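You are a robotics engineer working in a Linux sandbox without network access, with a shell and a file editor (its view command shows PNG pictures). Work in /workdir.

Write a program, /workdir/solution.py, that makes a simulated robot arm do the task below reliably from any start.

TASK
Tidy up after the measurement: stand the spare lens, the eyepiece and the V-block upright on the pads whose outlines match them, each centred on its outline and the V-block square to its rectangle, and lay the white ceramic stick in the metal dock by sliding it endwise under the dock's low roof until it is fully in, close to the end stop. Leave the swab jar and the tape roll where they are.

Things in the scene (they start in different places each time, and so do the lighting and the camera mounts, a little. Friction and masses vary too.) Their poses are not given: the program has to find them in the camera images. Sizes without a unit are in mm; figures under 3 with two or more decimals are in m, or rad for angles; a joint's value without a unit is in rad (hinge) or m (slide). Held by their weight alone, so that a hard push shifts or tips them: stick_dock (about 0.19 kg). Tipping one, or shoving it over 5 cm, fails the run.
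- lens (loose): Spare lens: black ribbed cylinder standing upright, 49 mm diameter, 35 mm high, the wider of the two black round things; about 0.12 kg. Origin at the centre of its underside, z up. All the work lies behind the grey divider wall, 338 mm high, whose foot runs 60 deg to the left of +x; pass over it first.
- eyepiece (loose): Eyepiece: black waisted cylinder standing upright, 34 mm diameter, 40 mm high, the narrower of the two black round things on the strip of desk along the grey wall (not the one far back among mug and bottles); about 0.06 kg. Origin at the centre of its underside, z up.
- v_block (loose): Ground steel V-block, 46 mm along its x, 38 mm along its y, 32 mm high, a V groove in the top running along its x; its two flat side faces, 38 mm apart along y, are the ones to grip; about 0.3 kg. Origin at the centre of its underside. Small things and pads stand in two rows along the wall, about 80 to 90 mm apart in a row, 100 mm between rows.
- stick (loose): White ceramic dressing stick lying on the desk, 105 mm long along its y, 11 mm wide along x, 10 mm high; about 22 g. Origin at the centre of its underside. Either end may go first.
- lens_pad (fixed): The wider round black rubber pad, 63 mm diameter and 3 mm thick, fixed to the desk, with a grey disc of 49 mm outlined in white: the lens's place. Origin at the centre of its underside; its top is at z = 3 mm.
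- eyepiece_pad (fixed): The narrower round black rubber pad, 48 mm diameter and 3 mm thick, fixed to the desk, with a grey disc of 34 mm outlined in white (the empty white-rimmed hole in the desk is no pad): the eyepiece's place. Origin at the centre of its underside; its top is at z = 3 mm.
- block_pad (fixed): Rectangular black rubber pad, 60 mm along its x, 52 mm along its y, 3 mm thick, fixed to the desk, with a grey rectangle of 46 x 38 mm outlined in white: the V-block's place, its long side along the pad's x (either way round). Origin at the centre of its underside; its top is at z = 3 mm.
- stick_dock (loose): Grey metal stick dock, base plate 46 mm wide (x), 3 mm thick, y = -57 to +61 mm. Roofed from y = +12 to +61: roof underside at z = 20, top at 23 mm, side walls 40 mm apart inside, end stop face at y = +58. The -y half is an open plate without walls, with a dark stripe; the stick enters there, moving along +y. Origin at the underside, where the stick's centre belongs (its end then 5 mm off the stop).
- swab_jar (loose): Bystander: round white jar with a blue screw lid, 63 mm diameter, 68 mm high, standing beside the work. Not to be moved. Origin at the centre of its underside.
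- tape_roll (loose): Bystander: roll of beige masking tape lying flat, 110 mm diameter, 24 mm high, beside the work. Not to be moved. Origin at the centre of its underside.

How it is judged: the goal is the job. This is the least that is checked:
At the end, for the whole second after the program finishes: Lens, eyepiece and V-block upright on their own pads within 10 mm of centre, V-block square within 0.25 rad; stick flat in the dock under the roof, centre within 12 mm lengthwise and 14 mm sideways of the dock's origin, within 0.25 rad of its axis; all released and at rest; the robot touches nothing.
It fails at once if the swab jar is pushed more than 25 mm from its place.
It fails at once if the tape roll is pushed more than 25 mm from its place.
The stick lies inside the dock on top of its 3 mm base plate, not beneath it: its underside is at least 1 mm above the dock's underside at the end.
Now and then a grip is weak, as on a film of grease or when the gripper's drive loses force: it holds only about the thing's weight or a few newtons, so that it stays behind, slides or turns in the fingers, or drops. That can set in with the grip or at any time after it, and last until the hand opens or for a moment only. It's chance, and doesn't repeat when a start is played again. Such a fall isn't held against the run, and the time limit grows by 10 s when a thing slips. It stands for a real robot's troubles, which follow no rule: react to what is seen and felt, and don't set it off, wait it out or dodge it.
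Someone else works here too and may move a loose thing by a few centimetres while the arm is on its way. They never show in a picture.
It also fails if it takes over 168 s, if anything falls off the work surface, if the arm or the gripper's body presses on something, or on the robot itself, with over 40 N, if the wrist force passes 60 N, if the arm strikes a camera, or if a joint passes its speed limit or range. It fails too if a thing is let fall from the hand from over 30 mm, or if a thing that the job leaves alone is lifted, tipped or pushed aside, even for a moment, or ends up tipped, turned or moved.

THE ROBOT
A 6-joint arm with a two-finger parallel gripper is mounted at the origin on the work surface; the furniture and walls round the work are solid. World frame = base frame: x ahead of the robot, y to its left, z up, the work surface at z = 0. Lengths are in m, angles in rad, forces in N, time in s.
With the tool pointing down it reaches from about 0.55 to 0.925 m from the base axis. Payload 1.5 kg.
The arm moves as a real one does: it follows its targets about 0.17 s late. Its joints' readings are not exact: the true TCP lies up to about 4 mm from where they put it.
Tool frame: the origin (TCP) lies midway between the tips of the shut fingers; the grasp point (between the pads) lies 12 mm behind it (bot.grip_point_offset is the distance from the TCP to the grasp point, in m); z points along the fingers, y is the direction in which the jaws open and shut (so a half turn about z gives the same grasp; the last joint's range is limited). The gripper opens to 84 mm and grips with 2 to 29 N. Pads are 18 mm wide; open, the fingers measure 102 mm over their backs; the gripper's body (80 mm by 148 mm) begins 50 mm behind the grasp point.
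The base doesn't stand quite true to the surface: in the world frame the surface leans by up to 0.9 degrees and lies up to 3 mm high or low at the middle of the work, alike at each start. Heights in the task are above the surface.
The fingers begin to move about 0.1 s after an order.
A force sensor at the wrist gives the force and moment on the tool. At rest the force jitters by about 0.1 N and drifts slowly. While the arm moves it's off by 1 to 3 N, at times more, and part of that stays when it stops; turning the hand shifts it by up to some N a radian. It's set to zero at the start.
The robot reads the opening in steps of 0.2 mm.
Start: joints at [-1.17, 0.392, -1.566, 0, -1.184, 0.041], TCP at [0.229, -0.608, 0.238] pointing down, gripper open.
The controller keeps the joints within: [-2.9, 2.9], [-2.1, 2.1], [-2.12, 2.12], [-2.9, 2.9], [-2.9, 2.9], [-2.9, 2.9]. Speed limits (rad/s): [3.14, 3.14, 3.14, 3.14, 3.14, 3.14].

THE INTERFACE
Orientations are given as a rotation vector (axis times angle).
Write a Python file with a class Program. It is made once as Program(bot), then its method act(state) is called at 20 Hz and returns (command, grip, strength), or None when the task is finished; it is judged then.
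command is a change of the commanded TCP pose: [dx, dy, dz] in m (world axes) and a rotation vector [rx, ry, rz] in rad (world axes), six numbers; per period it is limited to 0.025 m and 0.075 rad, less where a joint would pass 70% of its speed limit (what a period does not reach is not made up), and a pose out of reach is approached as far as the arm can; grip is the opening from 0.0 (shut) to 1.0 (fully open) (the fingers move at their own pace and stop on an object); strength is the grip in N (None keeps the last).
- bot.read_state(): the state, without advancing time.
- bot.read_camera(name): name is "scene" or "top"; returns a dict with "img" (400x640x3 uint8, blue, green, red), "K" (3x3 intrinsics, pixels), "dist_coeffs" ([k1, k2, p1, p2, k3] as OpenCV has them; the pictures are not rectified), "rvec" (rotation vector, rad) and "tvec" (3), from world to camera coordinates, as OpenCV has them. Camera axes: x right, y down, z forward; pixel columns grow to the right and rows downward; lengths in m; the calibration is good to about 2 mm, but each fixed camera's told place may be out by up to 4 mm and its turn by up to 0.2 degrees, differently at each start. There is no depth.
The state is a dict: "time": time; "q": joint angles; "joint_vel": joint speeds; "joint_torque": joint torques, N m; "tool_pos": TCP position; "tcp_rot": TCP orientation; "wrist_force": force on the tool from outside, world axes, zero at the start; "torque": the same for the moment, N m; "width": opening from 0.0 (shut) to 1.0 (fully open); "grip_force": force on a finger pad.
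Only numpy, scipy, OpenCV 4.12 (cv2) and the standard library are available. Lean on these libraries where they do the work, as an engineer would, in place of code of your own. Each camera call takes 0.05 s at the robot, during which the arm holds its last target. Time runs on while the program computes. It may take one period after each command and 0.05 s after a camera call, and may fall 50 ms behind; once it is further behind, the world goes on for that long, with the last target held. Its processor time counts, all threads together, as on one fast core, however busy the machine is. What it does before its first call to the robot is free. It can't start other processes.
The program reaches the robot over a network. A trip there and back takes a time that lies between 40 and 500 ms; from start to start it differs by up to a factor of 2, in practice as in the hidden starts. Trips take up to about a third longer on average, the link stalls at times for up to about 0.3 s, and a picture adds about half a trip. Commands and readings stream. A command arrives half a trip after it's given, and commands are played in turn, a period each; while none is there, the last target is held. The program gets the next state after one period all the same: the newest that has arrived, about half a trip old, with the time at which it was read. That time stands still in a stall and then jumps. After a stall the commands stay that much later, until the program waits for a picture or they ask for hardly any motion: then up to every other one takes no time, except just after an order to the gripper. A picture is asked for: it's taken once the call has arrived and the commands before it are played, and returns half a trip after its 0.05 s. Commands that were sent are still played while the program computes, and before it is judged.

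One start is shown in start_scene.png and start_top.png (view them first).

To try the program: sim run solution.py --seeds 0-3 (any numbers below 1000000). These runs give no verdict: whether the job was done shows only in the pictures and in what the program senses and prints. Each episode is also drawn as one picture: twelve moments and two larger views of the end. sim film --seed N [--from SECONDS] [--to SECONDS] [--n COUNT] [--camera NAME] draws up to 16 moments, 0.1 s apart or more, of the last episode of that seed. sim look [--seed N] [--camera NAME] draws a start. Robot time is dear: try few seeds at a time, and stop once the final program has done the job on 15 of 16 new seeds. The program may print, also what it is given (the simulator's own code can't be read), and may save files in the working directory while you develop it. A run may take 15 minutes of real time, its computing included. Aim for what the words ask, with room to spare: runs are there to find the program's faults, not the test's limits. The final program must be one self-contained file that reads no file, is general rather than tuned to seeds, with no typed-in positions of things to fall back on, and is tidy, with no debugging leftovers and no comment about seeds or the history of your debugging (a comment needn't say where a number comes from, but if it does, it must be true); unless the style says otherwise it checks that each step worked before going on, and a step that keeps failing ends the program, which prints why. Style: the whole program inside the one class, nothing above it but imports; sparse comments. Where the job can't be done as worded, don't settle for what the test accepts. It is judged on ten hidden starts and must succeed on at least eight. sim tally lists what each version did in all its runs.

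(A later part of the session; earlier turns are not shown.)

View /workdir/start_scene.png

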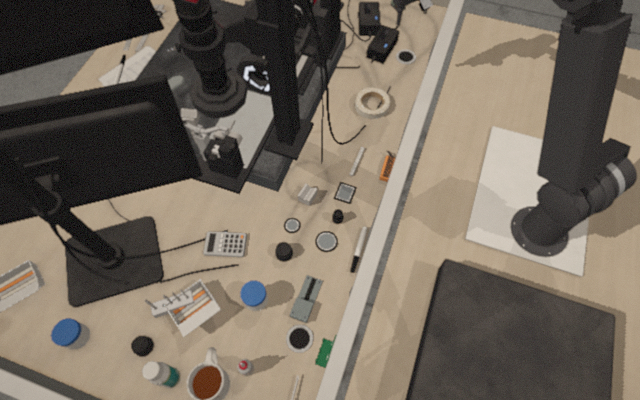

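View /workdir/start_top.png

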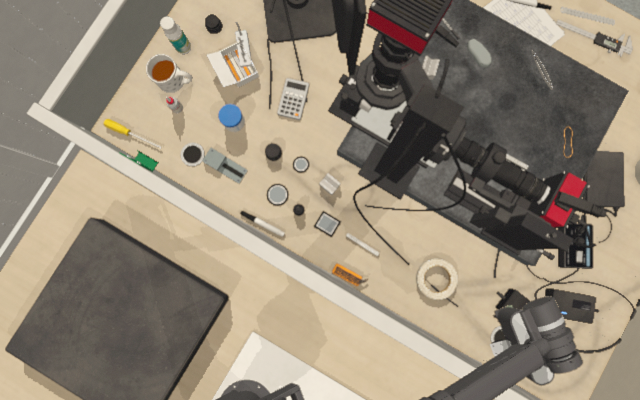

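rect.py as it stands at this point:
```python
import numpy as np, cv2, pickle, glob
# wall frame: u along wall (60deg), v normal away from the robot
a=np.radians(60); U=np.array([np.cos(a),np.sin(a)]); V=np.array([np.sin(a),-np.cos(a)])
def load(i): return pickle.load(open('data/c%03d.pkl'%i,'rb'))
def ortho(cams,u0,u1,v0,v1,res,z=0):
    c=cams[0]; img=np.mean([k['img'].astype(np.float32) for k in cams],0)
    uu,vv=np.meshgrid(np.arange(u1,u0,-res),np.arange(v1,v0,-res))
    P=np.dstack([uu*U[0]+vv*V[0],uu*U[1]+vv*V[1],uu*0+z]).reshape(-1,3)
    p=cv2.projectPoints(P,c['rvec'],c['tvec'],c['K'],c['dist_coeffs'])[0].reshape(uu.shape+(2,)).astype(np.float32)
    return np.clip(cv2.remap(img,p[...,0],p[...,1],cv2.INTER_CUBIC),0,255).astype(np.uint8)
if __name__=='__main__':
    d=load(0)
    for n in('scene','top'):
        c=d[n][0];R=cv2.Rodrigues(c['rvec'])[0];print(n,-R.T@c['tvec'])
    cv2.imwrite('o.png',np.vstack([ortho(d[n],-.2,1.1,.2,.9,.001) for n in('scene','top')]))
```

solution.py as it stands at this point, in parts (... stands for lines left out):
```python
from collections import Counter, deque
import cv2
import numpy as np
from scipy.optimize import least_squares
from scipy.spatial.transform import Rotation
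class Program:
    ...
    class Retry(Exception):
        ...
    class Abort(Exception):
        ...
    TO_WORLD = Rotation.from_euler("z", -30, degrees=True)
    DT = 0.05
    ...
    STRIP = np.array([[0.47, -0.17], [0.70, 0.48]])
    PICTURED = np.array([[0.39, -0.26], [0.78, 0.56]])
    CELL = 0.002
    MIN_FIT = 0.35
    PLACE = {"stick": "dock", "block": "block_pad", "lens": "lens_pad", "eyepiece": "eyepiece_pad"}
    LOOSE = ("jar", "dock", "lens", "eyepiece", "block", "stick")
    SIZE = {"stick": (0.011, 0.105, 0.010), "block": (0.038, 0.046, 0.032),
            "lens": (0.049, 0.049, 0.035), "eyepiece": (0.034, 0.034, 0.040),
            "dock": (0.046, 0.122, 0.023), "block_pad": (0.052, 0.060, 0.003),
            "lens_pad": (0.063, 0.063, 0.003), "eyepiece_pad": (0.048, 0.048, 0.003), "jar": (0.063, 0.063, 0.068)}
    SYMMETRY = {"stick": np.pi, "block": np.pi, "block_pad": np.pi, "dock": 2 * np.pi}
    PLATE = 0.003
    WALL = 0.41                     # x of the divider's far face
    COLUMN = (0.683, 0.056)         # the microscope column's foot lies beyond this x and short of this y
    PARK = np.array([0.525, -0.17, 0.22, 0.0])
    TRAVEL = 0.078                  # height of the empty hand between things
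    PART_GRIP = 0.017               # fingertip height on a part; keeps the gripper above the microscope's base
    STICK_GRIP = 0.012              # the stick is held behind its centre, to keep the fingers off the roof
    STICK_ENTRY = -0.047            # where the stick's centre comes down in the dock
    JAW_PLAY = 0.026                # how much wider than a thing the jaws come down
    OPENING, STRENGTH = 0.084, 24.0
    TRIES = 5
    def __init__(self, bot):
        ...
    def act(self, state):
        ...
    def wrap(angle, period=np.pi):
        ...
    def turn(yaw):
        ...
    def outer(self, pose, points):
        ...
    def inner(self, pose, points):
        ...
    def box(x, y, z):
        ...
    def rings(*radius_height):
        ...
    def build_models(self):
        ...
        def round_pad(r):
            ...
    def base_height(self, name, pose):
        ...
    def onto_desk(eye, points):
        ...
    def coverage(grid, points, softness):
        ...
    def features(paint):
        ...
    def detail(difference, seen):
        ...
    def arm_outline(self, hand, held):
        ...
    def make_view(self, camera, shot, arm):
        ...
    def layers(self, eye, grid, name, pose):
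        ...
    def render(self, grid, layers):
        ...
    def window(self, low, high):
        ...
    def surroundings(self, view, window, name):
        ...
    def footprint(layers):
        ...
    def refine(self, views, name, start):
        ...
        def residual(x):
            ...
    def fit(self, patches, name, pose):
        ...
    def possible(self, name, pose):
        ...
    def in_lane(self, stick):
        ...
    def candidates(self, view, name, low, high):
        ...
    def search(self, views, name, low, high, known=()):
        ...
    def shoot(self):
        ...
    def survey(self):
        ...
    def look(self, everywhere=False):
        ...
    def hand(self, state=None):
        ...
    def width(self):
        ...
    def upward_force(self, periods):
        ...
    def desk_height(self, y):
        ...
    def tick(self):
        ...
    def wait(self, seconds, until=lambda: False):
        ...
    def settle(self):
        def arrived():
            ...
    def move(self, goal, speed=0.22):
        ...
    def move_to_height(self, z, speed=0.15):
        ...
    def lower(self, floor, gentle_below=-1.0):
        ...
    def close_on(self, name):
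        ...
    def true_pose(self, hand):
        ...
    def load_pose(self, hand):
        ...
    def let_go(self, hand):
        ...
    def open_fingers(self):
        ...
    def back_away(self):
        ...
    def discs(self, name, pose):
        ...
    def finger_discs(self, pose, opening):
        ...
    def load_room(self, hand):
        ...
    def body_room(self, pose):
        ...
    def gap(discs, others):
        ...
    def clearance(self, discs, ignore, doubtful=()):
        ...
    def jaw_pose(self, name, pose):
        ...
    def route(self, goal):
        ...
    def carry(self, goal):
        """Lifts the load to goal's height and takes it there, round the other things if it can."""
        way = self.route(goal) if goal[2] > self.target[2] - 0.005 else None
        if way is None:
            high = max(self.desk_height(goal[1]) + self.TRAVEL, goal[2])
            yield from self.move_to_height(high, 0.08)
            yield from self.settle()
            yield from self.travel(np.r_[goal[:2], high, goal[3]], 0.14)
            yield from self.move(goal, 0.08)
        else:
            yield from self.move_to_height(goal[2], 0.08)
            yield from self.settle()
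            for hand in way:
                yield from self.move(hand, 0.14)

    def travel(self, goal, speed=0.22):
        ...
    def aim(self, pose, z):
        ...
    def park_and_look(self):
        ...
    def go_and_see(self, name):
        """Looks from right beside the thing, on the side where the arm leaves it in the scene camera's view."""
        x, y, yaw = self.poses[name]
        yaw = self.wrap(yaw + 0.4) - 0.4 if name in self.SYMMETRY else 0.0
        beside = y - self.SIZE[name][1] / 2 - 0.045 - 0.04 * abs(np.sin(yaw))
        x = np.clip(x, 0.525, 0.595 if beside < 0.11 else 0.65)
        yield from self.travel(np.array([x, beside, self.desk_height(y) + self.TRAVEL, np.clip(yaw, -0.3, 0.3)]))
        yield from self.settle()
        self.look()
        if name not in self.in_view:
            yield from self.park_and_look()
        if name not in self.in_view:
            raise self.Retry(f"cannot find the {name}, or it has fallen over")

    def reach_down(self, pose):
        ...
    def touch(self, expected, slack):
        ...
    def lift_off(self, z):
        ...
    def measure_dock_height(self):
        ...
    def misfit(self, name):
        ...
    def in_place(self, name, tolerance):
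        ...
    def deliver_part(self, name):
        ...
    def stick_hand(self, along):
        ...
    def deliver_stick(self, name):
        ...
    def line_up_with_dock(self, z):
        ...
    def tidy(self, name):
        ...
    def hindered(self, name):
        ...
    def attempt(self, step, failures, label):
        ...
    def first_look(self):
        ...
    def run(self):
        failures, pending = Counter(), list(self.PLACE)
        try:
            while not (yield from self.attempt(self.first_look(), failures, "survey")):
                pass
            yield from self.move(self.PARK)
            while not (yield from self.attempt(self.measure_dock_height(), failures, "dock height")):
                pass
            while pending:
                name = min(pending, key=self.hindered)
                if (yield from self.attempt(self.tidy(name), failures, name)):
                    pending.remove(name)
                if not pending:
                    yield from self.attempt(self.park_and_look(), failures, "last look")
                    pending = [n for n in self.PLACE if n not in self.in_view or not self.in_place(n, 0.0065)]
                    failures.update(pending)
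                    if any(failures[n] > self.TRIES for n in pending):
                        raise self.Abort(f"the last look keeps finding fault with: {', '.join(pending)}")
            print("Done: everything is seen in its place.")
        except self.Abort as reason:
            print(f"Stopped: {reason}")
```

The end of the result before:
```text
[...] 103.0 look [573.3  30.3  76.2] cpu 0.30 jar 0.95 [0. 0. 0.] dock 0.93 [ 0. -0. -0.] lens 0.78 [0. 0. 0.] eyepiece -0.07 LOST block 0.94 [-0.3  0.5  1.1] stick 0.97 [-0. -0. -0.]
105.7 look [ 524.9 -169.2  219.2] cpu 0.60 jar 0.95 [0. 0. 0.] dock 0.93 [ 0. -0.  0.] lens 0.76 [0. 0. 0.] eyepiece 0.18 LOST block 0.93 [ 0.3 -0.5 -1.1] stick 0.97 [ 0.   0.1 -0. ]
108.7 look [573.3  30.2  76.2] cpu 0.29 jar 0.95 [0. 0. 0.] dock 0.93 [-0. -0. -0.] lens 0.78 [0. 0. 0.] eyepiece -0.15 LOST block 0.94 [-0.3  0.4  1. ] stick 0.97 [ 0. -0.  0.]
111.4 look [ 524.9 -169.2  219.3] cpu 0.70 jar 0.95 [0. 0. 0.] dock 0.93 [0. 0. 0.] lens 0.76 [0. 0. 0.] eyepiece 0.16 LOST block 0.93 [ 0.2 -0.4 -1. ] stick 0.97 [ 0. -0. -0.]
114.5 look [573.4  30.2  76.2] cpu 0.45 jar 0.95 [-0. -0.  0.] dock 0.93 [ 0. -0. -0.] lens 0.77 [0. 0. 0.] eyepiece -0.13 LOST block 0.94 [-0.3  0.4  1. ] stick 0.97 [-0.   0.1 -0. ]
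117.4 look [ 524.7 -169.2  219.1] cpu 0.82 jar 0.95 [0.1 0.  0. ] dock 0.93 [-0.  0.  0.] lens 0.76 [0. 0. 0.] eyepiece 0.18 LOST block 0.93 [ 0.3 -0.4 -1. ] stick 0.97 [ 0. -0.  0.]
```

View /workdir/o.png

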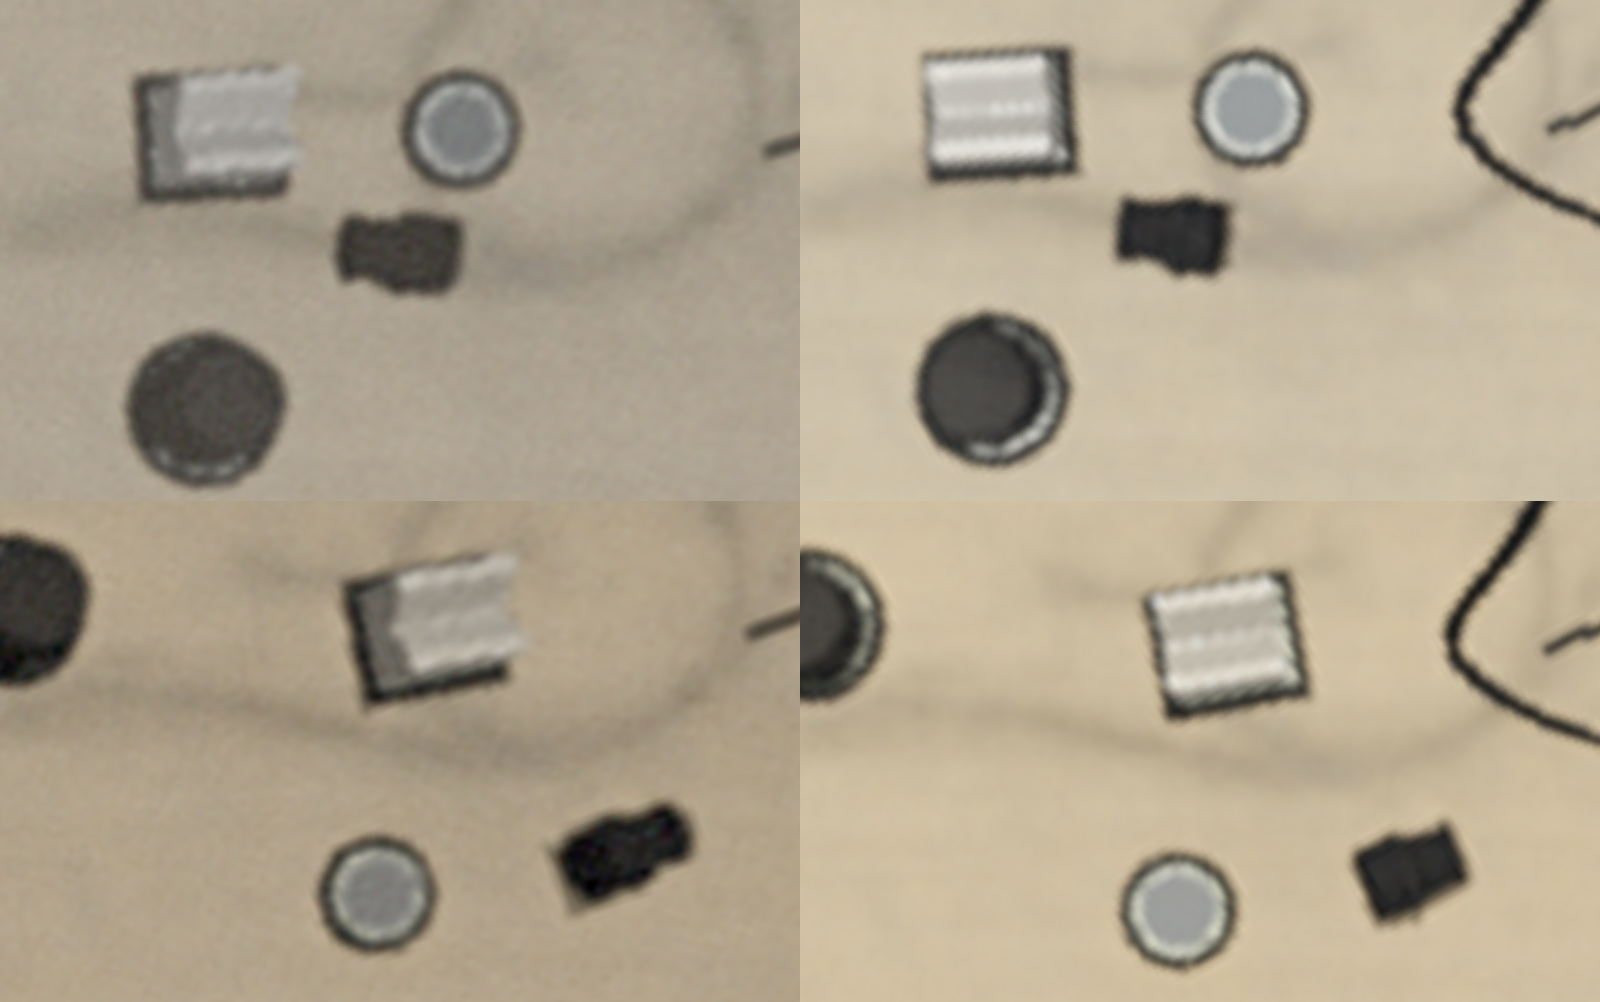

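```bash
cd /workdir; python3 - <<'E'
s=open('solution.py').read()
def rep(a,b,n=1):
    global s
    assert s.count(a)==n,(s.count(a),a); s=s.replace(a,b)
rep('''        beside = y - self.SIZE[name][1] / 2 - 0.045 - 0.04 * abs(np.sin(yaw))
''','''        overhang = 0.045 + 0.1 * max(y - 0.1, 0)    # the wrist hides more, the nearer it is to that camera
        beside = y - self.SIZE[name][1] / 2 - overhang - 0.04 * abs(np.sin(yaw))
''')
rep('''        way = self.route(goal) if''','''        speed = 0.05 if self.held == "eyepiece" else 0.14    # it topples if it is lost at speed
        way = self.route(goal) if''')
rep('goal[3]], 0.14)','goal[3]], speed)')
rep('self.move(hand, 0.14)','self.move(hand, speed)')
open('solution.py','w').write(s)
E
python3 mkdev.py; (cat dev.py; sed -n '/^Dev=Program/,$p' inj.py | sed "s/done=set()/done={'stick'}/") > inj2.py; sim run inj2.py --seeds 0-1 | grep -v drawn
```

```text
seed 0: ran (121.85 s, 5.98 s of it while the program computed)
  peaks (forces smoothed over 0.04 s; joint_speed as a share of its limit): {'wrist_N': 14.46, 'joint_speed': 0.53}
  printed:
    27404_2213
    inject slide 36.8667
    41.4 s: the stick is 14 mm off its place
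    inject eyepiece 96.825
    97.7 s: the eyepiece slipped out of the fingers
    102.2 s: cannot find the eyepiece, or it has fallen over
    107.7 s: cannot find the eyepiece, or it has fallen over
    113.2 s: cannot find the eyepiece, or it has fallen over
    119.1 s: cannot find the eyepiece, or it has fallen over
    Stopped: eyepiece: failed 5 times, last because cannot find the eyepiece, or it has fallen over
    desk [376.6   0.3 -67.9  -4.4] herr [-0.9 -0. ] stick [-0.4 -0.5] -0.00 block [-0.9  0.3] 0.01 lens [0.2 1.4] 0.00 eyepiece [-63.2 -24.3] 0.00
    41.4 MOVED stick [ -1.  -14.   -0.4] 0.98
seed 1: ran (135.8 s, 6.87 s of it while the program computed)
  peaks (forces smoothed over 0.04 s; joint_speed as a share of its limit): {'wrist_N': 15.09, 'joint_speed': 0.53}
  printed:
    27404_2970
    inject slide 38.0167
    42.5 s: the stick is 15 mm off its place
    53.2 s: the grip on the stick is weak
    inject eyepiece 109.6083
    110.5 s: the eyepiece slipped out of the fingers
    115.1 s: cannot find the eyepiece, or it has fallen over
    121.1 s: cannot find the eyepiece, or it has fallen over
    127.0 s: cannot find the eyepiece, or it has fallen over
    132.9 s: cannot find the eyepiece, or it has fallen over
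    Stopped: eyepiece: failed 5 times, last because cannot find the eyepiece, or it has fallen over
    desk [366.4   0.2 -59.4  -4.3] herr [-1.4 -0. ] stick [-0.4 -1. ] 0.00 block [0.  1.2] -0.03 lens [-1.6  0.6] 0.00 eyepiece [  0.1 -20.7] 0.00
    42.5 MOVED stick [ -0.7 -15.8  -0.3] 0.95
2 run
```

```bash
cd /workdir; python3 - <<'E'
import pickle,numpy as np,glob,cv2
from rect import ortho
from solution import Program
np.set_printoptions(precision=1,suppress=True,linewidth=200)
rows=[];P=Program(None)
for f,t in (('27404_2213',96.8),('27404_2970',109.6)):
    L,S,ev=pickle.load(open('logs/%s.pkl'%f,'rb')); rows.append(np.hstack([ortho([S[-1][1][c][0]],-.02,.3,.485,.685,.0005) for c in('scene','top')]))
    for st,tg,op,h in L:
        if t+.1<st['time']<t+1.0: print('%.2f'%st['time'],P.hand(st)*[1e3,1e3,1e3,57],st['wrist_force'],round(st['width']*84,1),round(st['grip_force'],1),h)
cv2.imwrite('o.png',np.vstack(rows))
E
```

View /workdir/o.png

```text
96.92 [552.4  75.3  45.6  -0. ] [ 3.5 -2.6 -0.7] 29.4 23.9 eyepiece
96.97 [555.1  77.7  45.1  -0. ] [ 3.6 -2.8 -0.7] 29.4 23.9 eyepiece
97.02 [557.8  80.2  44.7  -0. ] [ 3.2 -2.7 -0.4] 29.4 23.9 eyepiece
97.07 [560.6  82.6  44.4   0. ] [ 3.5 -2.4 -0.5] 29.4 23.9 eyepiece
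97.12 [563.4  84.9  44.2   0. ] [ 4.5 -3.  -0.1] 29.4 23.9 eyepiece
97.17 [565.9  87.1  44.1   0. ] [ 4.3 -2.5 -0.4] 29.4 23.9 eyepiece
97.22 [568.3  89.1  44.    0. ] [ 3.7 -2.9  0.3] 31.3 0.0 eyepiece
97.28 [570.7  91.1  44.    0. ] [ 4.3 -2.6  0.4] 34.6 0.0 eyepiece
97.32 [572.1  92.2  44.    0. ] [ 3.5 -2.2  0.4] 35.6 0.0 eyepiece
97.38 [573.5  93.4  44.    0. ] [ 4.  -2.1  0.2] 36.0 0.0 eyepiece
97.42 [574.2  93.9  44.    0. ] [ 4.  -2.1  0.4] 36.0 0.0 eyepiece
97.47 [574.6  94.   43.9   0. ] [ 3.9 -2.3  0.5] 36.2 0.0 eyepiece
97.52 [574.6  94.   43.9   0. ] [ 3.7 -2.3  0.4] 34.4 0.0 eyepiece
97.58 [574.6  93.6  43.9   0.2] [ 3.8 -2.3  0.4] 29.2 0.0 eyepiece
97.61 [574.7  93.1  43.9   0.2] [ 4.  -2.6  0.3] 25.7 0.0 eyepiece
97.67 [574.9  92.   43.9   0.2] [ 3.7 -2.3  0.3] 18.5 0.0 eyepiece
97.72 [575.   91.5  43.9   0.2] [ 3.8 -2.2  0.4] 13.8 0.0 None
97.77 [575.4  91.1  44.    0.2] [ 3.6 -2.7  0.2] 8.2 0.0 None
109.70 [526.1  91.6  46.1  -0. ] [-3.1 -1.1 -0.5] 29.6 23.6 eyepiece
109.75 [526.3  95.   46.5  -0. ] [-2.9 -0.9 -0.2] 29.6 23.6 eyepiece
109.80 [526.3  98.5  46.5  -0. ] [-3.1 -0.7 -0.6] 29.6 23.6 eyepiece
109.85 [526.2 102.2  46.3  -0. ] [-2.8 -0.6 -0.2] 29.6 23.6 eyepiece
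109.90 [526.1 105.9  45.9  -0. ] [-3.1 -1.1 -0.5] 29.6 23.6 eyepiece
109.95 [525.9 109.7  45.5   0. ] [-3.2 -1.6 -0.2] 30.1 2.8 eyepiece
110.00 [525.9 113.5  45.2   0. ] [-3.  -1.5  0.5] 33.3 0.0 eyepiece
110.05 [525.9 117.3  45.    0. ] [-3.2 -1.1  0.2] 35.2 0.0 eyepiece
110.10 [525.9 121.1  44.8   0. ] [-2.7 -1.  -0.3] 36.0 0.0 eyepiece
110.15 [525.8 124.7  44.7   0. ] [-3.2 -0.7  0.4] 36.2 0.0 eyepiece
110.21 [525.8 128.8  44.5   0. ] [-2.7 -1.1  0.7] 36.2 0.0 eyepiece
110.25 [525.8 131.5  44.5   0. ] [-3.1 -0.3  0.5] 35.8 0.0 eyepiece
110.28 [525.7 133.6  44.4   0. ] [-3.1 -0.3  0.3] 34.0 0.0 eyepiece
110.35 [525.7 137.6  44.4   0. ] [-3.2 -0.8  0.4] 27.8 0.0 eyepiece
110.39 [525.7 139.8  44.3   0. ] [-2.8 -1.3  0.3] 23.3 0.0 eyepiece
110.45 [525.7 142.5  44.3   0. ] [-2.8 -0.5  0.4] 16.9 0.0 None
110.50 [525.7 144.5  44.3   0. ] [-2.9 -0.7  0.5] 11.3 0.0 None
110.55 [525.7 146.1  44.3   0. ] [-2.9 -0.6  0.5] 5.6 0.0 None
110.59 [525.7 147.2  44.3   0. ] [-2.7 -0.4  0.2] 2.3 0.0 None
```

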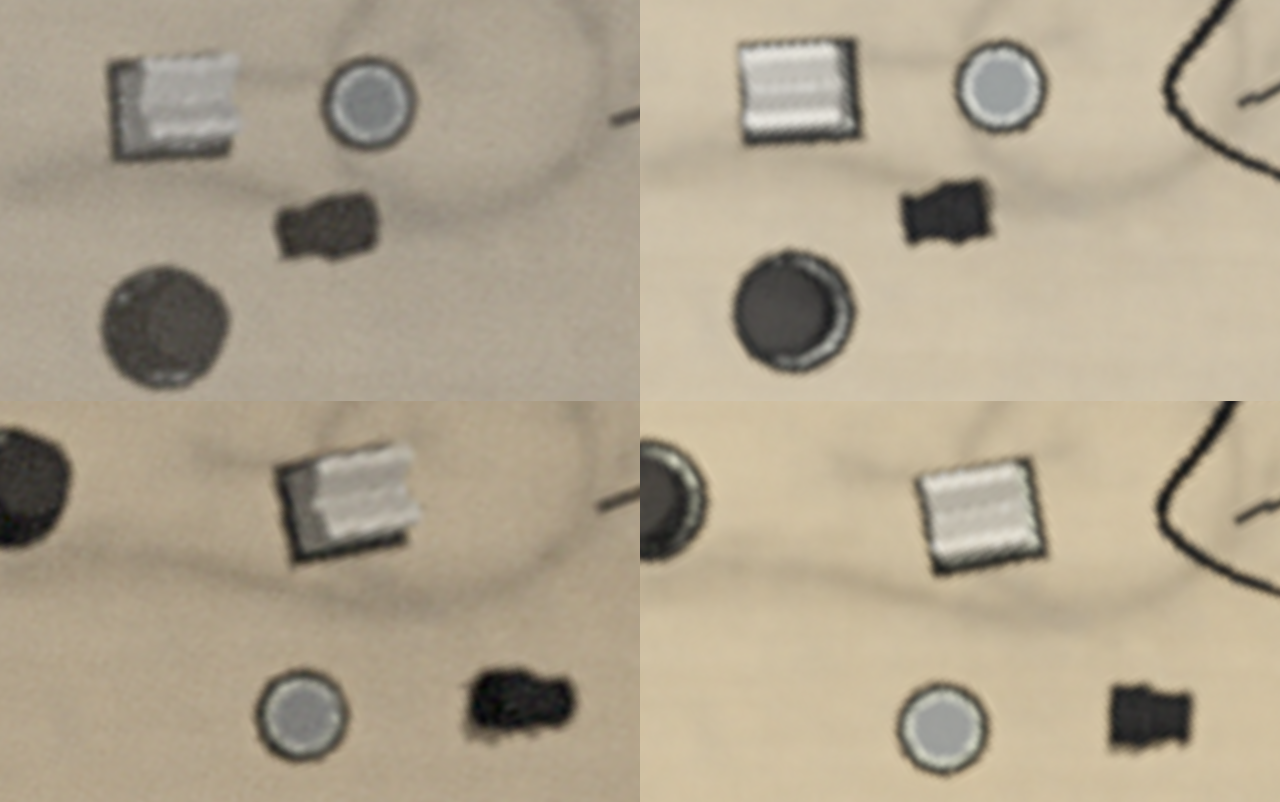

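```bash
cd /workdir; python3 - <<'E'
s=open('solution.py').read()
def rep(a,b,n=1):
    global s
    assert s.count(a)==n,(s.count(a),a); s=s.replace(a,b)
rep('''        speed = 0.05 if self.held == "eyepiece" else 0.14    # it topples if it is lost at speed
''','')
rep('goal[3]], speed)','goal[3]], 0.14)')
rep('self.move(hand, speed)','self.move(hand, 0.14)')
rep('''            print("Done: everything is seen in its place.")
''','''            offsets = (f"{n} {np.hypot(*self.misfit(n)[0]) * 1000:.1f} mm" for n in self.PLACE)
            print("Done; seen off centre by:", ", ".join(offsets))
''')
open('solution.py','w').write(s)
E
cat solution.py; awk 'length>120{print FILENAME": "FNR": "length}' solution.py
```

```text
from collections import Counter, deque

import cv2
import numpy as np
from scipy.optimize import least_squares
from scipy.spatial.transform import Rotation


class Program:
    """Stands three parts on their pads and slides the stick into its dock.

    Everything is in the wall frame: x across the divider, away from the robot, y along it.
    A pose is (x, y, yaw); each thing is modelled long along its y and is gripped across its x.
    """

    class Retry(Exception):
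        """The step failed, but a fresh look may put it right."""

    class Abort(Exception):
        """The job cannot go on."""

    TO_WORLD = Rotation.from_euler("z", -30, degrees=True)
    DT = 0.05

    # The strip of desk that is searched, and the larger part that is pictured: x, y from and to.
    STRIP = np.array([[0.47, -0.17], [0.70, 0.48]])
    PICTURED = np.array([[0.39, -0.26], [0.78, 0.56]])
    CELL = 0.002
    MIN_FIT = 0.35

    PLACE = {"stick": "dock", "block": "block_pad", "lens": "lens_pad", "eyepiece": "eyepiece_pad"}
    LOOSE = ("jar", "dock", "lens", "eyepiece", "block", "stick")
    SIZE = {"stick": (0.011, 0.105, 0.010), "block": (0.038, 0.046, 0.032),
            "lens": (0.049, 0.049, 0.035), "eyepiece": (0.034, 0.034, 0.040),
            "dock": (0.046, 0.122, 0.023), "block_pad": (0.052, 0.060, 0.003),
            "lens_pad": (0.063, 0.063, 0.003), "eyepiece_pad": (0.048, 0.048, 0.003), "jar": (0.063, 0.063, 0.068)}
    SYMMETRY = {"stick": np.pi, "block": np.pi, "block_pad": np.pi, "dock": 2 * np.pi}
    PLATE = 0.003

    WALL = 0.41                     # x of the divider's far face
    COLUMN = (0.683, 0.056)         # the microscope column's foot lies beyond this x and short of this y
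    PARK = np.array([0.525, -0.17, 0.22, 0.0])
    TRAVEL = 0.078                  # height of the empty hand between things
    PART_GRIP = 0.017               # fingertip height on a part; keeps the gripper above the microscope's base
    STICK_GRIP = 0.012              # the stick is held behind its centre, to keep the fingers off the roof
    STICK_ENTRY = -0.047            # where the stick's centre comes down in the dock
    JAW_PLAY = 0.026                # how much wider than a thing the jaws come down
    OPENING, STRENGTH = 0.084, 24.0
    TRIES = 5

    def __init__(self, bot):
        cv2.setNumThreads(1)
        self.bot = bot
        self.faces = self.build_models()
        axes = [np.arange(a, b, self.CELL) for a, b in self.PICTURED.T]
        self.grid = np.stack(np.meshgrid(*axes, indexing="ij"), -1).astype(np.float32)
        self.camera_shift = {"scene": np.zeros((2, 2)), "top": np.zeros((2, 2))}
        self.poses = {}
        self.in_view, self.unseen = set(), set()
        self.hand_error = np.zeros(2)    # where the hand really is, less where the robot puts it
        self.desk = []                   # touched desk heights, (y, z)
        self.state = self.target = self.held = self.in_hand = None
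        self.history = deque(maxlen=12)
        self.opening = self.OPENING
        self.steps = self.run()

    def act(self, state):
        self.state = state
        self.history.append(state)
        if self.target is None:
            self.target = self.hand()
        before = self.target.copy()
        try:
            next(self.steps)
        except StopIteration:
            return None
        change = self.target - before
        command = np.r_[self.TO_WORLD.apply(change[:3]), 0, 0, change[3]]
        return command, self.opening / self.OPENING, self.STRENGTH

    # ---- geometry ----

    @staticmethod
    def wrap(angle, period=np.pi):
        return (angle + period / 2) % period - period / 2

    @staticmethod
    def turn(yaw):
        return np.array([[np.cos(yaw), -np.sin(yaw)], [np.sin(yaw), np.cos(yaw)]])

    def outer(self, pose, points):
        return np.asarray(points) @ self.turn(pose[2]).T + pose[:2]

    def inner(self, pose, points):
        return (np.asarray(points) - pose[:2]) @ self.turn(pose[2])

    @staticmethod
    def box(x, y, z):
        return np.array([(a, b, c) for a in x for b in y for c in z], float)

    @staticmethod
    def rings(*radius_height):
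        a = np.linspace(0, 2 * np.pi, 20, endpoint=False)
        return np.vstack([np.c_[r * np.cos(a), r * np.sin(a), np.full(20, z)] for r, z in radius_height])

    def build_models(self):
        """Convex parts as they look in the pictures: corners in mm, brightness against the desk, greyness."""
        box, rings = self.box, self.rings
        rubber, white, grey = (0.0, 0.0), (1.14, 0.9), (0.8, 1.0)
        black, metal = (0.1, 0.2), (0.82, 1.0)
        side, groove, flat = (0.56, 0.7), (1.04, 0.7), (1.3, 0.7)
        marking = ((5.7, (0, 3), rubber), (2.1, [3], white), (-2, [3], grey))

        def round_pad(r):
            return [(rings(*[(r + rim, z) for z in heights]), *colour) for rim, heights, colour in marking]

        ends = (-23, 23)
        block = [(box((-19, 19), ends, (0, 19)), *side)]
        block += [(np.vstack([box((0, 19 * s), ends, [19]), box((13 * s, 19 * s), ends, [32])]), *side)
                  for s in (-1, 1)]
        block += [(np.vstack([box([0], ends, [19]), box([13 * s], ends, [32])]), *groove) for s in (-1, 1)]
        block += [(box((13 * s, 19 * s), ends, [32]), *flat) for s in (-1, 1)]
        models = {
            "lens_pad": round_pad(24.5),
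            "eyepiece_pad": round_pad(17),
            "block_pad": [(box((-19 - rim, 19 + rim), (-23 - rim, 23 + rim), heights), *colour)
                          for rim, heights, colour in marking],
            "lens": [(rings((24.3, 0), (24.3, 6), (19.2, 35)), *black)],
            "eyepiece": [(rings((16.2, 0), (16.2, 12.5)), *black), (rings((14, 12.5), (12.1, 40)), *black)],
            "block": block,
            "jar": [(rings((30, 0), (30, 55)), 0.7, 0.6), (rings((31, 55), (31, 68)), 0.72, 3.0)],
            "stick": [(box((-4.6, 4.6), (-51, 51), (0, 10)), 1.2, 1.0)],
            "dock": [(box((-23, 23), (-57, 61), (0, 3)), *metal), (box((-6, 6), (-55, 50), [3]), 0.2, 0.5),
                     (box((-23, 23), (12, 61), (20, 23)), *metal)]}
        return {name: [(points / 1000, np.float32([light, light * tint])) for points, light, tint in parts]
                for name, parts in models.items()}

    def base_height(self, name, pose):
        if name in self.PLACE and self.PLACE[name] in self.poses:
            place = self.PLACE[name]
            if np.all(np.abs(self.inner(self.poses[place], pose[:2])) < np.array(self.SIZE[place][:2]) / 2):
                return self.PLATE
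        return 0.0

    # ---- vision: pictures are mapped onto the desk and compared with paintings of the models ----

    @staticmethod
    def onto_desk(eye, points):
        return eye[:2] + (points[:, :2] - eye[:2]) * eye[2] / (eye[2] - points[:, 2:])

    @staticmethod
    def coverage(grid, points, softness):
        hull = cv2.convexHull(np.float32(points * 1000))[:, 0] / 1000
        edges = np.roll(hull, -1, 0) - hull
        normals = edges[:, ::-1] * np.float32([1, -1]) / (np.linalg.norm(edges, axis=1, keepdims=True) + 1e-9)
        outside = (normals @ grid.reshape(-1, 2).T - (normals * hull).sum(1)[:, None]).max(0)
        return np.clip(0.5 - outside / softness, 0, 1).reshape(grid.shape[:2])

    @staticmethod
    def features(paint):
        """Log brightness and greyness: a shadow only offsets the first and leaves the second."""
        light = np.maximum(paint[..., 0], 0.3)
        grey = np.tanh(1.4 * paint[..., 1] / light) * np.minimum((light - 0.3) / 0.15, 1)
        return np.dstack([np.log(light), grey])

    @staticmethod
    def detail(difference, seen):
        """Drops slow changes, such as shading, and whatever the arm hides."""
        seen = seen[..., None]
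        slow = cv2.GaussianBlur(difference * seen, (0, 0), 4) / (cv2.GaussianBlur(seen, (0, 0), 4)[..., None] + 1e-3)
        return (difference - slow * np.float32([1, 0.5])) * seen

    def arm_outline(self, hand, held):
        """Convex point sets that enclose the arm, for a hand at (x, y, z, yaw)."""
        parts = [self.box((-0.055, 0.055), (-0.014, 0.014), (-0.003, 0.06)),
                 self.box((-0.08, 0.08), (-0.044, 0.044), (0.055, 0.16)),
                 self.box((-0.05, 0.05), (-0.075, 0.075), (0.11, 0.24))]
        if held:
            parts.append(self.box((-0.015, 0.015), (-0.075, 0.075), (-0.008, 0.012)))
        parts = [np.c_[self.outer(hand[[0, 1, 3]], p[:, :2]), p[:, 2] + hand[2]] for p in parts]
        reach = np.hypot(*hand[:2])
        wrist = self.box((-0.05, 0.05), (-0.055, 0.125), (0.235, 0.335))
        forearm = np.vstack([self.box((-0.04, 0.04), (-0.005, 0.09), (0.26, 0.33)),
                             self.box((-0.55 * reach - 0.06, -0.55 * reach + 0.06), (-0.02, 0.11), (0.58, 0.70))])
        radial = np.r_[hand[:2], np.arctan2(hand[1], hand[0])]
        return parts + [np.c_[self.outer(radial, p[:, :2]), p[:, 2] + hand[2]] for p in (wrist, forearm)]

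    def make_view(self, camera, shot, arm):
        rotation = Rotation.from_rotvec(shot["rvec"]) * self.TO_WORLD
        eye = -rotation.inv().apply(shot["tvec"])
        shift = self.camera_shift[camera]
        flat = self.grid.reshape(-1, 2)
        flat = flat + shift[1] + flat[:, 1:] * shift[0]
        rays = rotation.apply(np.c_[flat, np.zeros(len(flat))]) + shot["tvec"]
        pixels = cv2.projectPoints(rays, np.zeros(3), np.zeros(3), shot["K"], shot["dist_coeffs"])[0]
        image = cv2.remap(np.float32(shot["img"]), np.float32(pixels.reshape(self.grid.shape)), None, cv2.INTER_CUBIC)
        seen = np.ones(self.grid.shape[:2], np.float32)
        for part in arm:
            seen *= 1 - self.coverage(self.grid, self.onto_desk(eye, part), self.CELL)
        sample = (seen > 0.5) & np.all((self.grid > self.STRIP[0]) & (self.grid < self.STRIP[1]), -1)
        by_red = image[sample][np.argsort(image[sample][:, 2])]
        image /= np.median(by_red[len(by_red) // 2:len(by_red) * 4 // 5], 0)    # the lit desk
        light = image.mean(2)
        darkest = min(np.percentile(light[sample], 0.7), 0.4)
        paint = np.dstack([0.15 + 0.85 * (light - darkest) / (1 - darkest), (image[..., 0] - image[..., 2]) / 0.2])
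        return {"eye": eye, "seen": seen, "features": self.features(cv2.GaussianBlur(np.float32(paint), (0, 0), 0.7))}

    def layers(self, eye, grid, name, pose):
        base, layers = self.base_height(name, pose), []
        for points, colour in self.faces[name]:
            placed = np.c_[self.outer(pose, points[:, :2]), points[:, 2] + base]
            cover = self.coverage(grid, self.onto_desk(eye, placed), self.CELL)
            layers.append((placed[:, 2].max(), cover[..., None], colour))
        return layers

    def render(self, grid, layers):
        paint = np.tile(np.float32([1, 0]), grid.shape[:2] + (1,))
        for _, cover, colour in sorted(layers, key=lambda layer: layer[0]):
            paint += cover * (colour - paint)
        return self.features(cv2.GaussianBlur(paint, (0, 0), 1.1))

    def window(self, low, high):
        low, high = [np.maximum(np.int32((p - self.PICTURED[0]) / self.CELL), 0) for p in (low, high)]
        return np.s_[low[0]:high[0] + 1, low[1]:high[1] + 1]

    def surroundings(self, view, window, name):
        grid = self.grid[window]
        near = [n for n, pose in self.poses.items() if n != name
                and np.all(pose[:2] > grid[0, 0] - 0.07) and np.all(pose[:2] < grid[-1, -1] + 0.07)]
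        return [layer for n in near for layer in self.layers(view["eye"], grid, n, self.poses[n])]

    @staticmethod
    def footprint(layers):
        return np.max([cover[..., 0] for _, cover, _ in layers], 0)

    def refine(self, views, name, start):
        """Returns the best pose near start and its fit, from 1 down to 0 and below; None if the arm hides it."""
        reach = np.abs(self.turn(start[2])) @ self.SIZE[name][:2] / 2 + 0.02
        patches = []
        for view in views:
            top = self.onto_desk(view["eye"], np.array([[*start[:2], self.SIZE[name][2]]]))[0]
            window = self.window(np.minimum(start[:2], top) - reach, np.maximum(start[:2], top) + reach)
            grid, seen = self.grid[window], view["seen"][window]
            shape = self.footprint(self.layers(view["eye"], grid, name, start))
            if (shape * seen).sum() > (0.45 if name == "dock" else 0.75) * shape.sum():
                patches.append((view["eye"], grid, seen, view["features"][window], self.surroundings(view, window, name)))
        if not patches:
            return None
        steps = np.diag([0.001, 0.001, 0.02])[:3 if name in self.SYMMETRY else 2]

        def residual(x):
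            pose = start + (x - 10) @ steps
            return np.concatenate([
                self.detail(image - self.render(grid, others + self.layers(eye, grid, name, pose)), seen).ravel()
                for eye, grid, seen, image, others in patches])

        best = least_squares(residual, np.full(len(steps), 10.0), diff_step=0.02, loss="soft_l1",
                             f_scale=0.2, xtol=0.004, ftol=1e-4, max_nfev=12)
        pose = start + (best.x - 10) @ steps
        return pose, self.fit(patches, name, pose) if self.possible(name, pose) else -1.0

    def fit(self, patches, name, pose):
        """High only if the painting matches the picture, and matches it better than without the thing."""
        parts = []
        for eye, grid, seen, image, others in patches:
            own = self.layers(eye, grid, name, pose)
            near = cv2.dilate(self.footprint(own), np.ones((5, 5))) > 0.5
            painted, without = self.render(grid, others + own), self.render(grid, others)
            parts.append([self.detail(d, seen)[near].ravel()
                          for d in (image - without, painted - without, painted - self.render(grid, []))])
        found, expected, contrast = np.hstack(parts)
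        gain = np.clip(found @ expected / (expected @ expected + 1e-6), 0.5, 1)    # less in a shadow
        left = np.sum((found - gain * expected) ** 2)
        return min(1 - left / (gain * contrast @ contrast + 1e-6), 1.5 * (1 - left / (found @ found + 1e-6)))

    def possible(self, name, pose):
        """False for a pose off the strip, or inside the jar or the dock's walls."""
        if np.any(pose[:2] < self.STRIP[0]) or np.any(pose[:2] > self.STRIP[1]):
            return False
        solids = [n for n in ("jar", "dock") if n in self.poses and name in self.PLACE]
        if name == "stick" and "dock" in solids and self.in_lane(pose):
            return True
        return all(self.gap(self.discs(name, pose), self.discs(n, self.poses[n])) > -0.006 for n in solids)

    def in_lane(self, stick):
        dock = self.poses["dock"]
        across, along = self.inner(dock, stick[:2])
        return abs(across) < 0.018 and abs(self.wrap(stick[2] - dock[2])) < 0.45 and self.STICK_ENTRY < along < 0.01

    def candidates(self, view, name, low, high):
< truncated lines 291-511 >
...for x in (-0.008, 0.008) for y in (-0.012, 0.012)], 0.013
        else:
            centres, radius = [(0, 0)], self.SIZE[name][0] / 2
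        return np.c_[self.outer(pose, centres), np.full(len(centres), radius)]

    def finger_discs(self, pose, opening):
        centres = [(side * (opening / 2 + 0.0045), y) for side in (-1, 1) for y in (-0.005, 0.005)]
        return np.c_[self.outer(pose, centres), np.full(4, 0.006)]

    def load_room(self, hand):
        pose, name = self.true_pose(hand), self.held
        discs = np.vstack([self.discs(name, self.load_pose(hand)), self.finger_discs(pose, self.SIZE[name][0])])
        return min(self.clearance(discs, [self.PLACE[name]], self.unseen), self.body_room(pose))

    def body_room(self, pose):
        """Room between the gripper's body and the furniture."""
        x, y = self.outer(pose, self.box(np.linspace(-0.074, 0.074, 9), np.linspace(-0.04, 0.04, 5), [0])[:, :2]).T
        return min(np.maximum(self.COLUMN[0] - x, y - self.COLUMN[1]).min(), x.min() - self.WALL)

    @staticmethod
    def gap(discs, others):
        return (np.linalg.norm(discs[:, None, :2] - others[:, :2], axis=2) - discs[:, 2:] - others[:, 2]).min()

    def clearance(self, discs, ignore, doubtful=()):
        return min(self.gap(discs, self.discs(n, self.poses[n])) - 0.025 * (n in doubtful)
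                   for n in self.LOOSE if n in self.poses and n not in ignore)

    def jaw_pose(self, name, pose):
        """The hand's pose round a thing at pose, and the room left beside the open fingers."""
        turns = [0] if name in self.SYMMETRY else [0, 0.4, -0.4, 0.8, -0.8, -1.2, -1.57]
        options = []
        for turn in turns:
            yaw = self.wrap(pose[2] + 0.4) - 0.4 if name in self.SYMMETRY else turn
            jaws = np.r_[pose[:2], yaw]
            fingers = self.finger_discs(jaws, self.SIZE[name][0] + self.JAW_PLAY)
            options.append((jaws, min(self.clearance(fingers, [name]), self.body_room(jaws))))
        return max(options, key=lambda option: min(option[1], 0.008))

    def route(self, goal):
        """The shortest low way to goal that keeps the load off other things, or None."""
        start = self.target
        ways = [[]] + [[(x, start[1]), (x, goal[1])] for x in np.arange(0.52, 0.661, 0.01)]
        ways += [[(start[0], y), (goal[0], y)] for y in np.arange(0.05, 0.36, 0.02)]
        ways += [[(x, start[1] + lead), (x, goal[1] - lead)] for x in np.arange(0.56, 0.611, 0.005)
                 for lead in [np.sign(goal[1] - start[1]) * 0.03]]
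        ways = [np.array([start[:2], *way, goal[:2]]) for way in ways]
        needed = max(min(0.009, self.load_room(start) - 0.002, self.load_room(goal) - 0.002), 0.003)
        for way in sorted(ways, key=lambda way: np.linalg.norm(np.diff(way, axis=0), axis=1).sum()):
            covered = np.r_[0, np.cumsum(np.linalg.norm(np.diff(way, axis=0), axis=1))] + 1e-9
            hands = np.c_[way, np.full(len(way), goal[2]), start[3] + (goal[3] - start[3]) * covered / covered[-1]]
            if all(self.load_room(hand) > needed for a, b in zip(hands, hands[1:])
                   for hand in np.linspace(a, b, int(np.linalg.norm((b - a)[:2]) / 0.015) + 2)):
                return hands[1:]
        return None

    def carry(self, goal):
        """Lifts the load to goal's height and takes it there, round the other things if it can."""
        way = self.route(goal) if goal[2] > self.target[2] - 0.005 else None
        if way is None:
            high = max(self.desk_height(goal[1]) + self.TRAVEL, goal[2])
            yield from self.move_to_height(high, 0.08)
            yield from self.settle()
            yield from self.travel(np.r_[goal[:2], high, goal[3]], 0.14)
            yield from self.move(goal, 0.08)
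        else:
            yield from self.move_to_height(goal[2], 0.08)
            yield from self.settle()
            for hand in way:
                yield from self.move(hand, 0.14)

    def travel(self, goal, speed=0.22):
        """Moves above the things, keeping away from the column."""
        far = max(self.target, goal, key=lambda hand: hand[0])
        if far[0] > 0.6 and any(self.body_room(hand[[0, 1, 3]]) < -0.01 for hand in np.linspace(self.target, goal, 20)):
            yield from self.move(np.r_[0.59, far[1:]], speed)
        yield from self.move(goal, speed)

    # ---- the job ----

    def aim(self, pose, z):
        return np.r_[pose[:2] - self.hand_error, z, pose[2]]

    def park_and_look(self):
        yield from self.travel(self.PARK)
        yield from self.settle()
        self.look(everywhere=True)

    def go_and_see(self, name):
        """Looks from right beside the thing, on the side where the arm leaves it in the scene camera's view."""
        x, y, yaw = self.poses[name]
        yaw = self.wrap(yaw + 0.4) - 0.4 if name in self.SYMMETRY else 0.0
        overhang = 0.045 + 0.1 * max(y - 0.1, 0)    # the wrist hides more, the nearer it is to that camera
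        beside = y - self.SIZE[name][1] / 2 - overhang - 0.04 * abs(np.sin(yaw))
        x = np.clip(x, 0.525, 0.595 if beside < 0.11 else 0.65)
        yield from self.travel(np.array([x, beside, self.desk_height(y) + self.TRAVEL, np.clip(yaw, -0.3, 0.3)]))
        yield from self.settle()
        self.look()
        if name not in self.in_view:
            yield from self.park_and_look()
        if name not in self.in_view:
            raise self.Retry(f"cannot find the {name}, or it has fallen over")

    def reach_down(self, pose):
        """Goes over pose and down to just above the things near it."""
        ground = self.desk_height(pose[1])
        near = [self.SIZE[n][2] for n in self.LOOSE if self.gap(np.array([[*pose[:2], 0.05]]), self.discs(n, self.poses[n])) < 0]
        yield from self.travel(self.aim(pose, ground + self.TRAVEL))
        yield from self.move_to_height(ground + max(near + [0.01]) + 0.008)

    def touch(self, expected, slack):
        z = yield from self.lower(expected - slack, gentle_below=expected + 0.004)
        if z is None or z > expected + slack:
            raise self.Retry("the fingertips did not find the surface where it should be")
        yield from self.lift_off(z)
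        return z

    def lift_off(self, z):
        """Joint friction keeps the hand pressed down until the target is well above it."""
        yield from self.move_to_height(z + 0.007)
        if not (yield from self.wait(2.0, lambda: self.hand()[2] > z + 0.003)):
            raise self.Retry("the hand did not lift off")

    def measure_dock_height(self):
        self.opening = 0.012
        yield from self.go_and_see("dock")
        dock = self.poses["dock"]
        spot = np.r_[self.outer(dock, [0, -0.025]), self.wrap(dock[2])]
        yield from self.reach_down(spot)
        z = yield from self.touch(self.PLATE, 0.01)
        self.desk.append((spot[1], z - self.PLATE))
        yield from self.back_away()

    def misfit(self, name):
        """Offset and turn of a thing from its place, in the place's frame."""
        pose, place = self.poses[name], self.poses[self.PLACE[name]]
        return self.inner(place, pose[:2]), self.wrap(pose[2] - place[2]) if name in self.SYMMETRY else 0.0

    def in_place(self, name, tolerance):
        (across, along), turn = self.misfit(name)
        off = max(abs(across) - 0.003, abs(along)) if name == "stick" else np.hypot(across, along)
        return off < tolerance and abs(turn) < 22 * tolerance

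    def deliver_part(self, name):
        jaws, _ = self.jaw_pose(name, self.poses[name])
        base = self.desk_height(jaws[1]) + self.base_height(name, self.poses[name])
        self.opening = self.SIZE[name][0] + self.JAW_PLAY
        yield from self.reach_down(jaws)
        z = yield from self.lower(base + self.PART_GRIP)
        if z is not None:
            if z > base + self.SIZE[name][2] - 0.011:
                raise self.Retry(f"the hand came down on something at the {name}")
            yield from self.lift_off(z)
            yield from self.lower(z + 0.002)
        yield from self.close_on(name)
        tips = self.hand()[2] - base

        jaws, _ = self.jaw_pose(name, self.poses[self.PLACE[name]])
        if name in self.SYMMETRY:
            jaws[2] = self.target[3] + self.wrap(jaws[2] - self.target[3])
        jaws[:2] = self.outer(jaws, -self.in_hand[:2])
        pad = self.desk_height(jaws[1]) + self.PLATE
        # High enough for the fingers to close over a part that stays behind.
        yield from self.carry(self.aim(jaws, max(base, pad) + self.SIZE[name][2] + 0.003))
        yield from self.lower(pad + tips - 0.0015)

    def stick_hand(self, along):
        """The hand's pose that puts the held stick on the dock's axis, its centre at along."""
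        dock = self.poses["dock"]
        jaws = np.r_[self.outer(dock, [0, along]), self.target[3] + self.wrap(dock[2] - self.target[3])]
        jaws[:2] = self.outer(jaws, -self.in_hand[:2])
        return jaws

    def deliver_stick(self, name):
        hover = 0.003
        stick, dock = self.poses[name], self.poses["dock"]
        (_, along), turn = self.misfit(name)
        entered = self.in_lane(stick)
        jaws, _ = self.jaw_pose(name, stick)
        jaws[:2] = self.outer(np.r_[stick[:2], dock[2] + turn], [0, -self.STICK_GRIP - max(along, 0) * entered])
        base = self.base_height(name, jaws)
        self.opening = self.SIZE[name][0] + self.JAW_PLAY
        yield from self.reach_down(jaws)
        first = len(self.desk) < 2
        z = yield from self.touch(self.desk_height(jaws[1]) + base, 0.012 if first else 0.006)
        if first and not base:
            self.desk.append((jaws[1], z))
        yield from self.lower(z + 0.0025)
        yield from self.close_on(name)

        level = self.desk_height(dock[1]) + self.PLATE + self.hand()[2] - z    # of the hand, with the stick on the plate
        if entered:
            yield from self.move_to_height(level + hover)
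            yield from self.settle()
        else:
            above = max(level, z) + 0.028
            yield from self.line_up_with_dock(above)
            for further_back in (0.015, 0.03, None):
                z = yield from self.lower(level + hover, gentle_below=level + 0.006)
                if z is None or z < level + 0.011:
                    break
                if not further_back:
                    raise self.Retry("the stick comes down on something in front of the dock")
                yield from self.move_to_height(above + 0.005)
                yield from self.settle()
                yield from self.move(self.aim(self.stick_hand(self.STICK_ENTRY - further_back), above + 0.005))
        yield from self.move(self.aim(self.stick_hand(0.0), self.target[2]), 0.03)
        yield from self.lower(level - 0.0005)

    def line_up_with_dock(self, z):
        """Takes the stick over the dock's open end, after a look from further back."""
        for _ in range(3):
            dock = self.poses["dock"]
            back = self.aim(self.stick_hand(self.STICK_ENTRY - 0.045), z)
            if self.load_room(back) < 0.006:
                back[2] += 0.03
            yield from self.carry(back)
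            yield from self.settle()
            self.look()
            if "dock" not in self.in_view:
                yield from self.move_to_height(z + 0.04)
                yield from self.move(self.target + [0, -0.06, 0, 0])
                yield from self.settle()
                self.look(everywhere=True)
            elif np.hypot(*(self.poses["dock"] - dock)[:2]) < 0.02:
                yield from self.carry(self.aim(self.stick_hand(self.STICK_ENTRY), self.target[2]))
                yield from self.move_to_height(z)
                return
        raise self.Retry("cannot get a steady sight of the dock")

    def tidy(self, name):
        yield from self.go_and_see(name)
        if self.in_place(name, 0.004):
            return
        yield from (self.deliver_stick if name == "stick" else self.deliver_part)(name)
        across = self.turn(self.target[3])[:, 0]
        yield from self.wait(0.15)
        self.let_go(self.hand())
        expected = self.poses[name]
        yield from self.back_away()
        yield from self.go_and_see(name)
        # The jaws centred the thing, so what it is off across them is the hand's error against the cameras.
        error = (self.poses[name] - expected)[:2]
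        if np.hypot(*error) < 0.012:
            self.hand_error += 0.7 * across * (error @ across)
        if not self.in_place(name, 0.004 if self.state["time"] < 110 else 0.006):
            raise self.Retry(f"the {name} is {np.hypot(*self.misfit(name)[0]) * 1000:.0f} mm off its place")

    def hindered(self, name):
        place = self.poses[self.PLACE[name]]
        if name == "stick":
            room = self.clearance(self.discs(name, np.r_[self.outer(place, [0, self.STICK_ENTRY]), place[2]]),
                                  [name, "dock"])
        else:
            room = self.clearance(self.discs(name, place), [name])
        return min(room, self.jaw_pose(name, self.poses[name])[1]) < 0.003

    def attempt(self, step, failures, label):
        try:
            yield from step
            return True
        except self.Retry as trouble:
            failures[label] += 1
            print(f"{self.state['time']:.1f} s: {trouble}")
            yield from self.back_away()
            if failures[label] >= self.TRIES:
                raise self.Abort(f"{label}: failed {self.TRIES} times, last because {trouble}")
            return False

    def first_look(self):
        yield from self.wait(0.1)
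        self.survey()

    def run(self):
        failures, pending = Counter(), list(self.PLACE)
        try:
            while not (yield from self.attempt(self.first_look(), failures, "survey")):
                pass
            yield from self.move(self.PARK)
            while not (yield from self.attempt(self.measure_dock_height(), failures, "dock height")):
                pass
            while pending:
                name = min(pending, key=self.hindered)
                if (yield from self.attempt(self.tidy(name), failures, name)):
                    pending.remove(name)
                if not pending:
                    yield from self.attempt(self.park_and_look(), failures, "last look")
                    pending = [n for n in self.PLACE if n not in self.in_view or not self.in_place(n, 0.0065)]
                    failures.update(pending)
                    if any(failures[n] > self.TRIES for n in pending):
                        raise self.Abort(f"the last look keeps finding fault with: {', '.join(pending)}")
            offsets = (f"{n} {np.hypot(*self.misfit(n)[0]) * 1000:.1f} mm" for n in self.PLACE)
            print("Done; seen off centre by:", ", ".join(offsets))
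        except self.Abort as reason:
            print(f"Stopped: {reason}")
solution.py: 246: 122
solution.py: 324: 123
solution.py: 616: 129
solution.py: 700: 121
```

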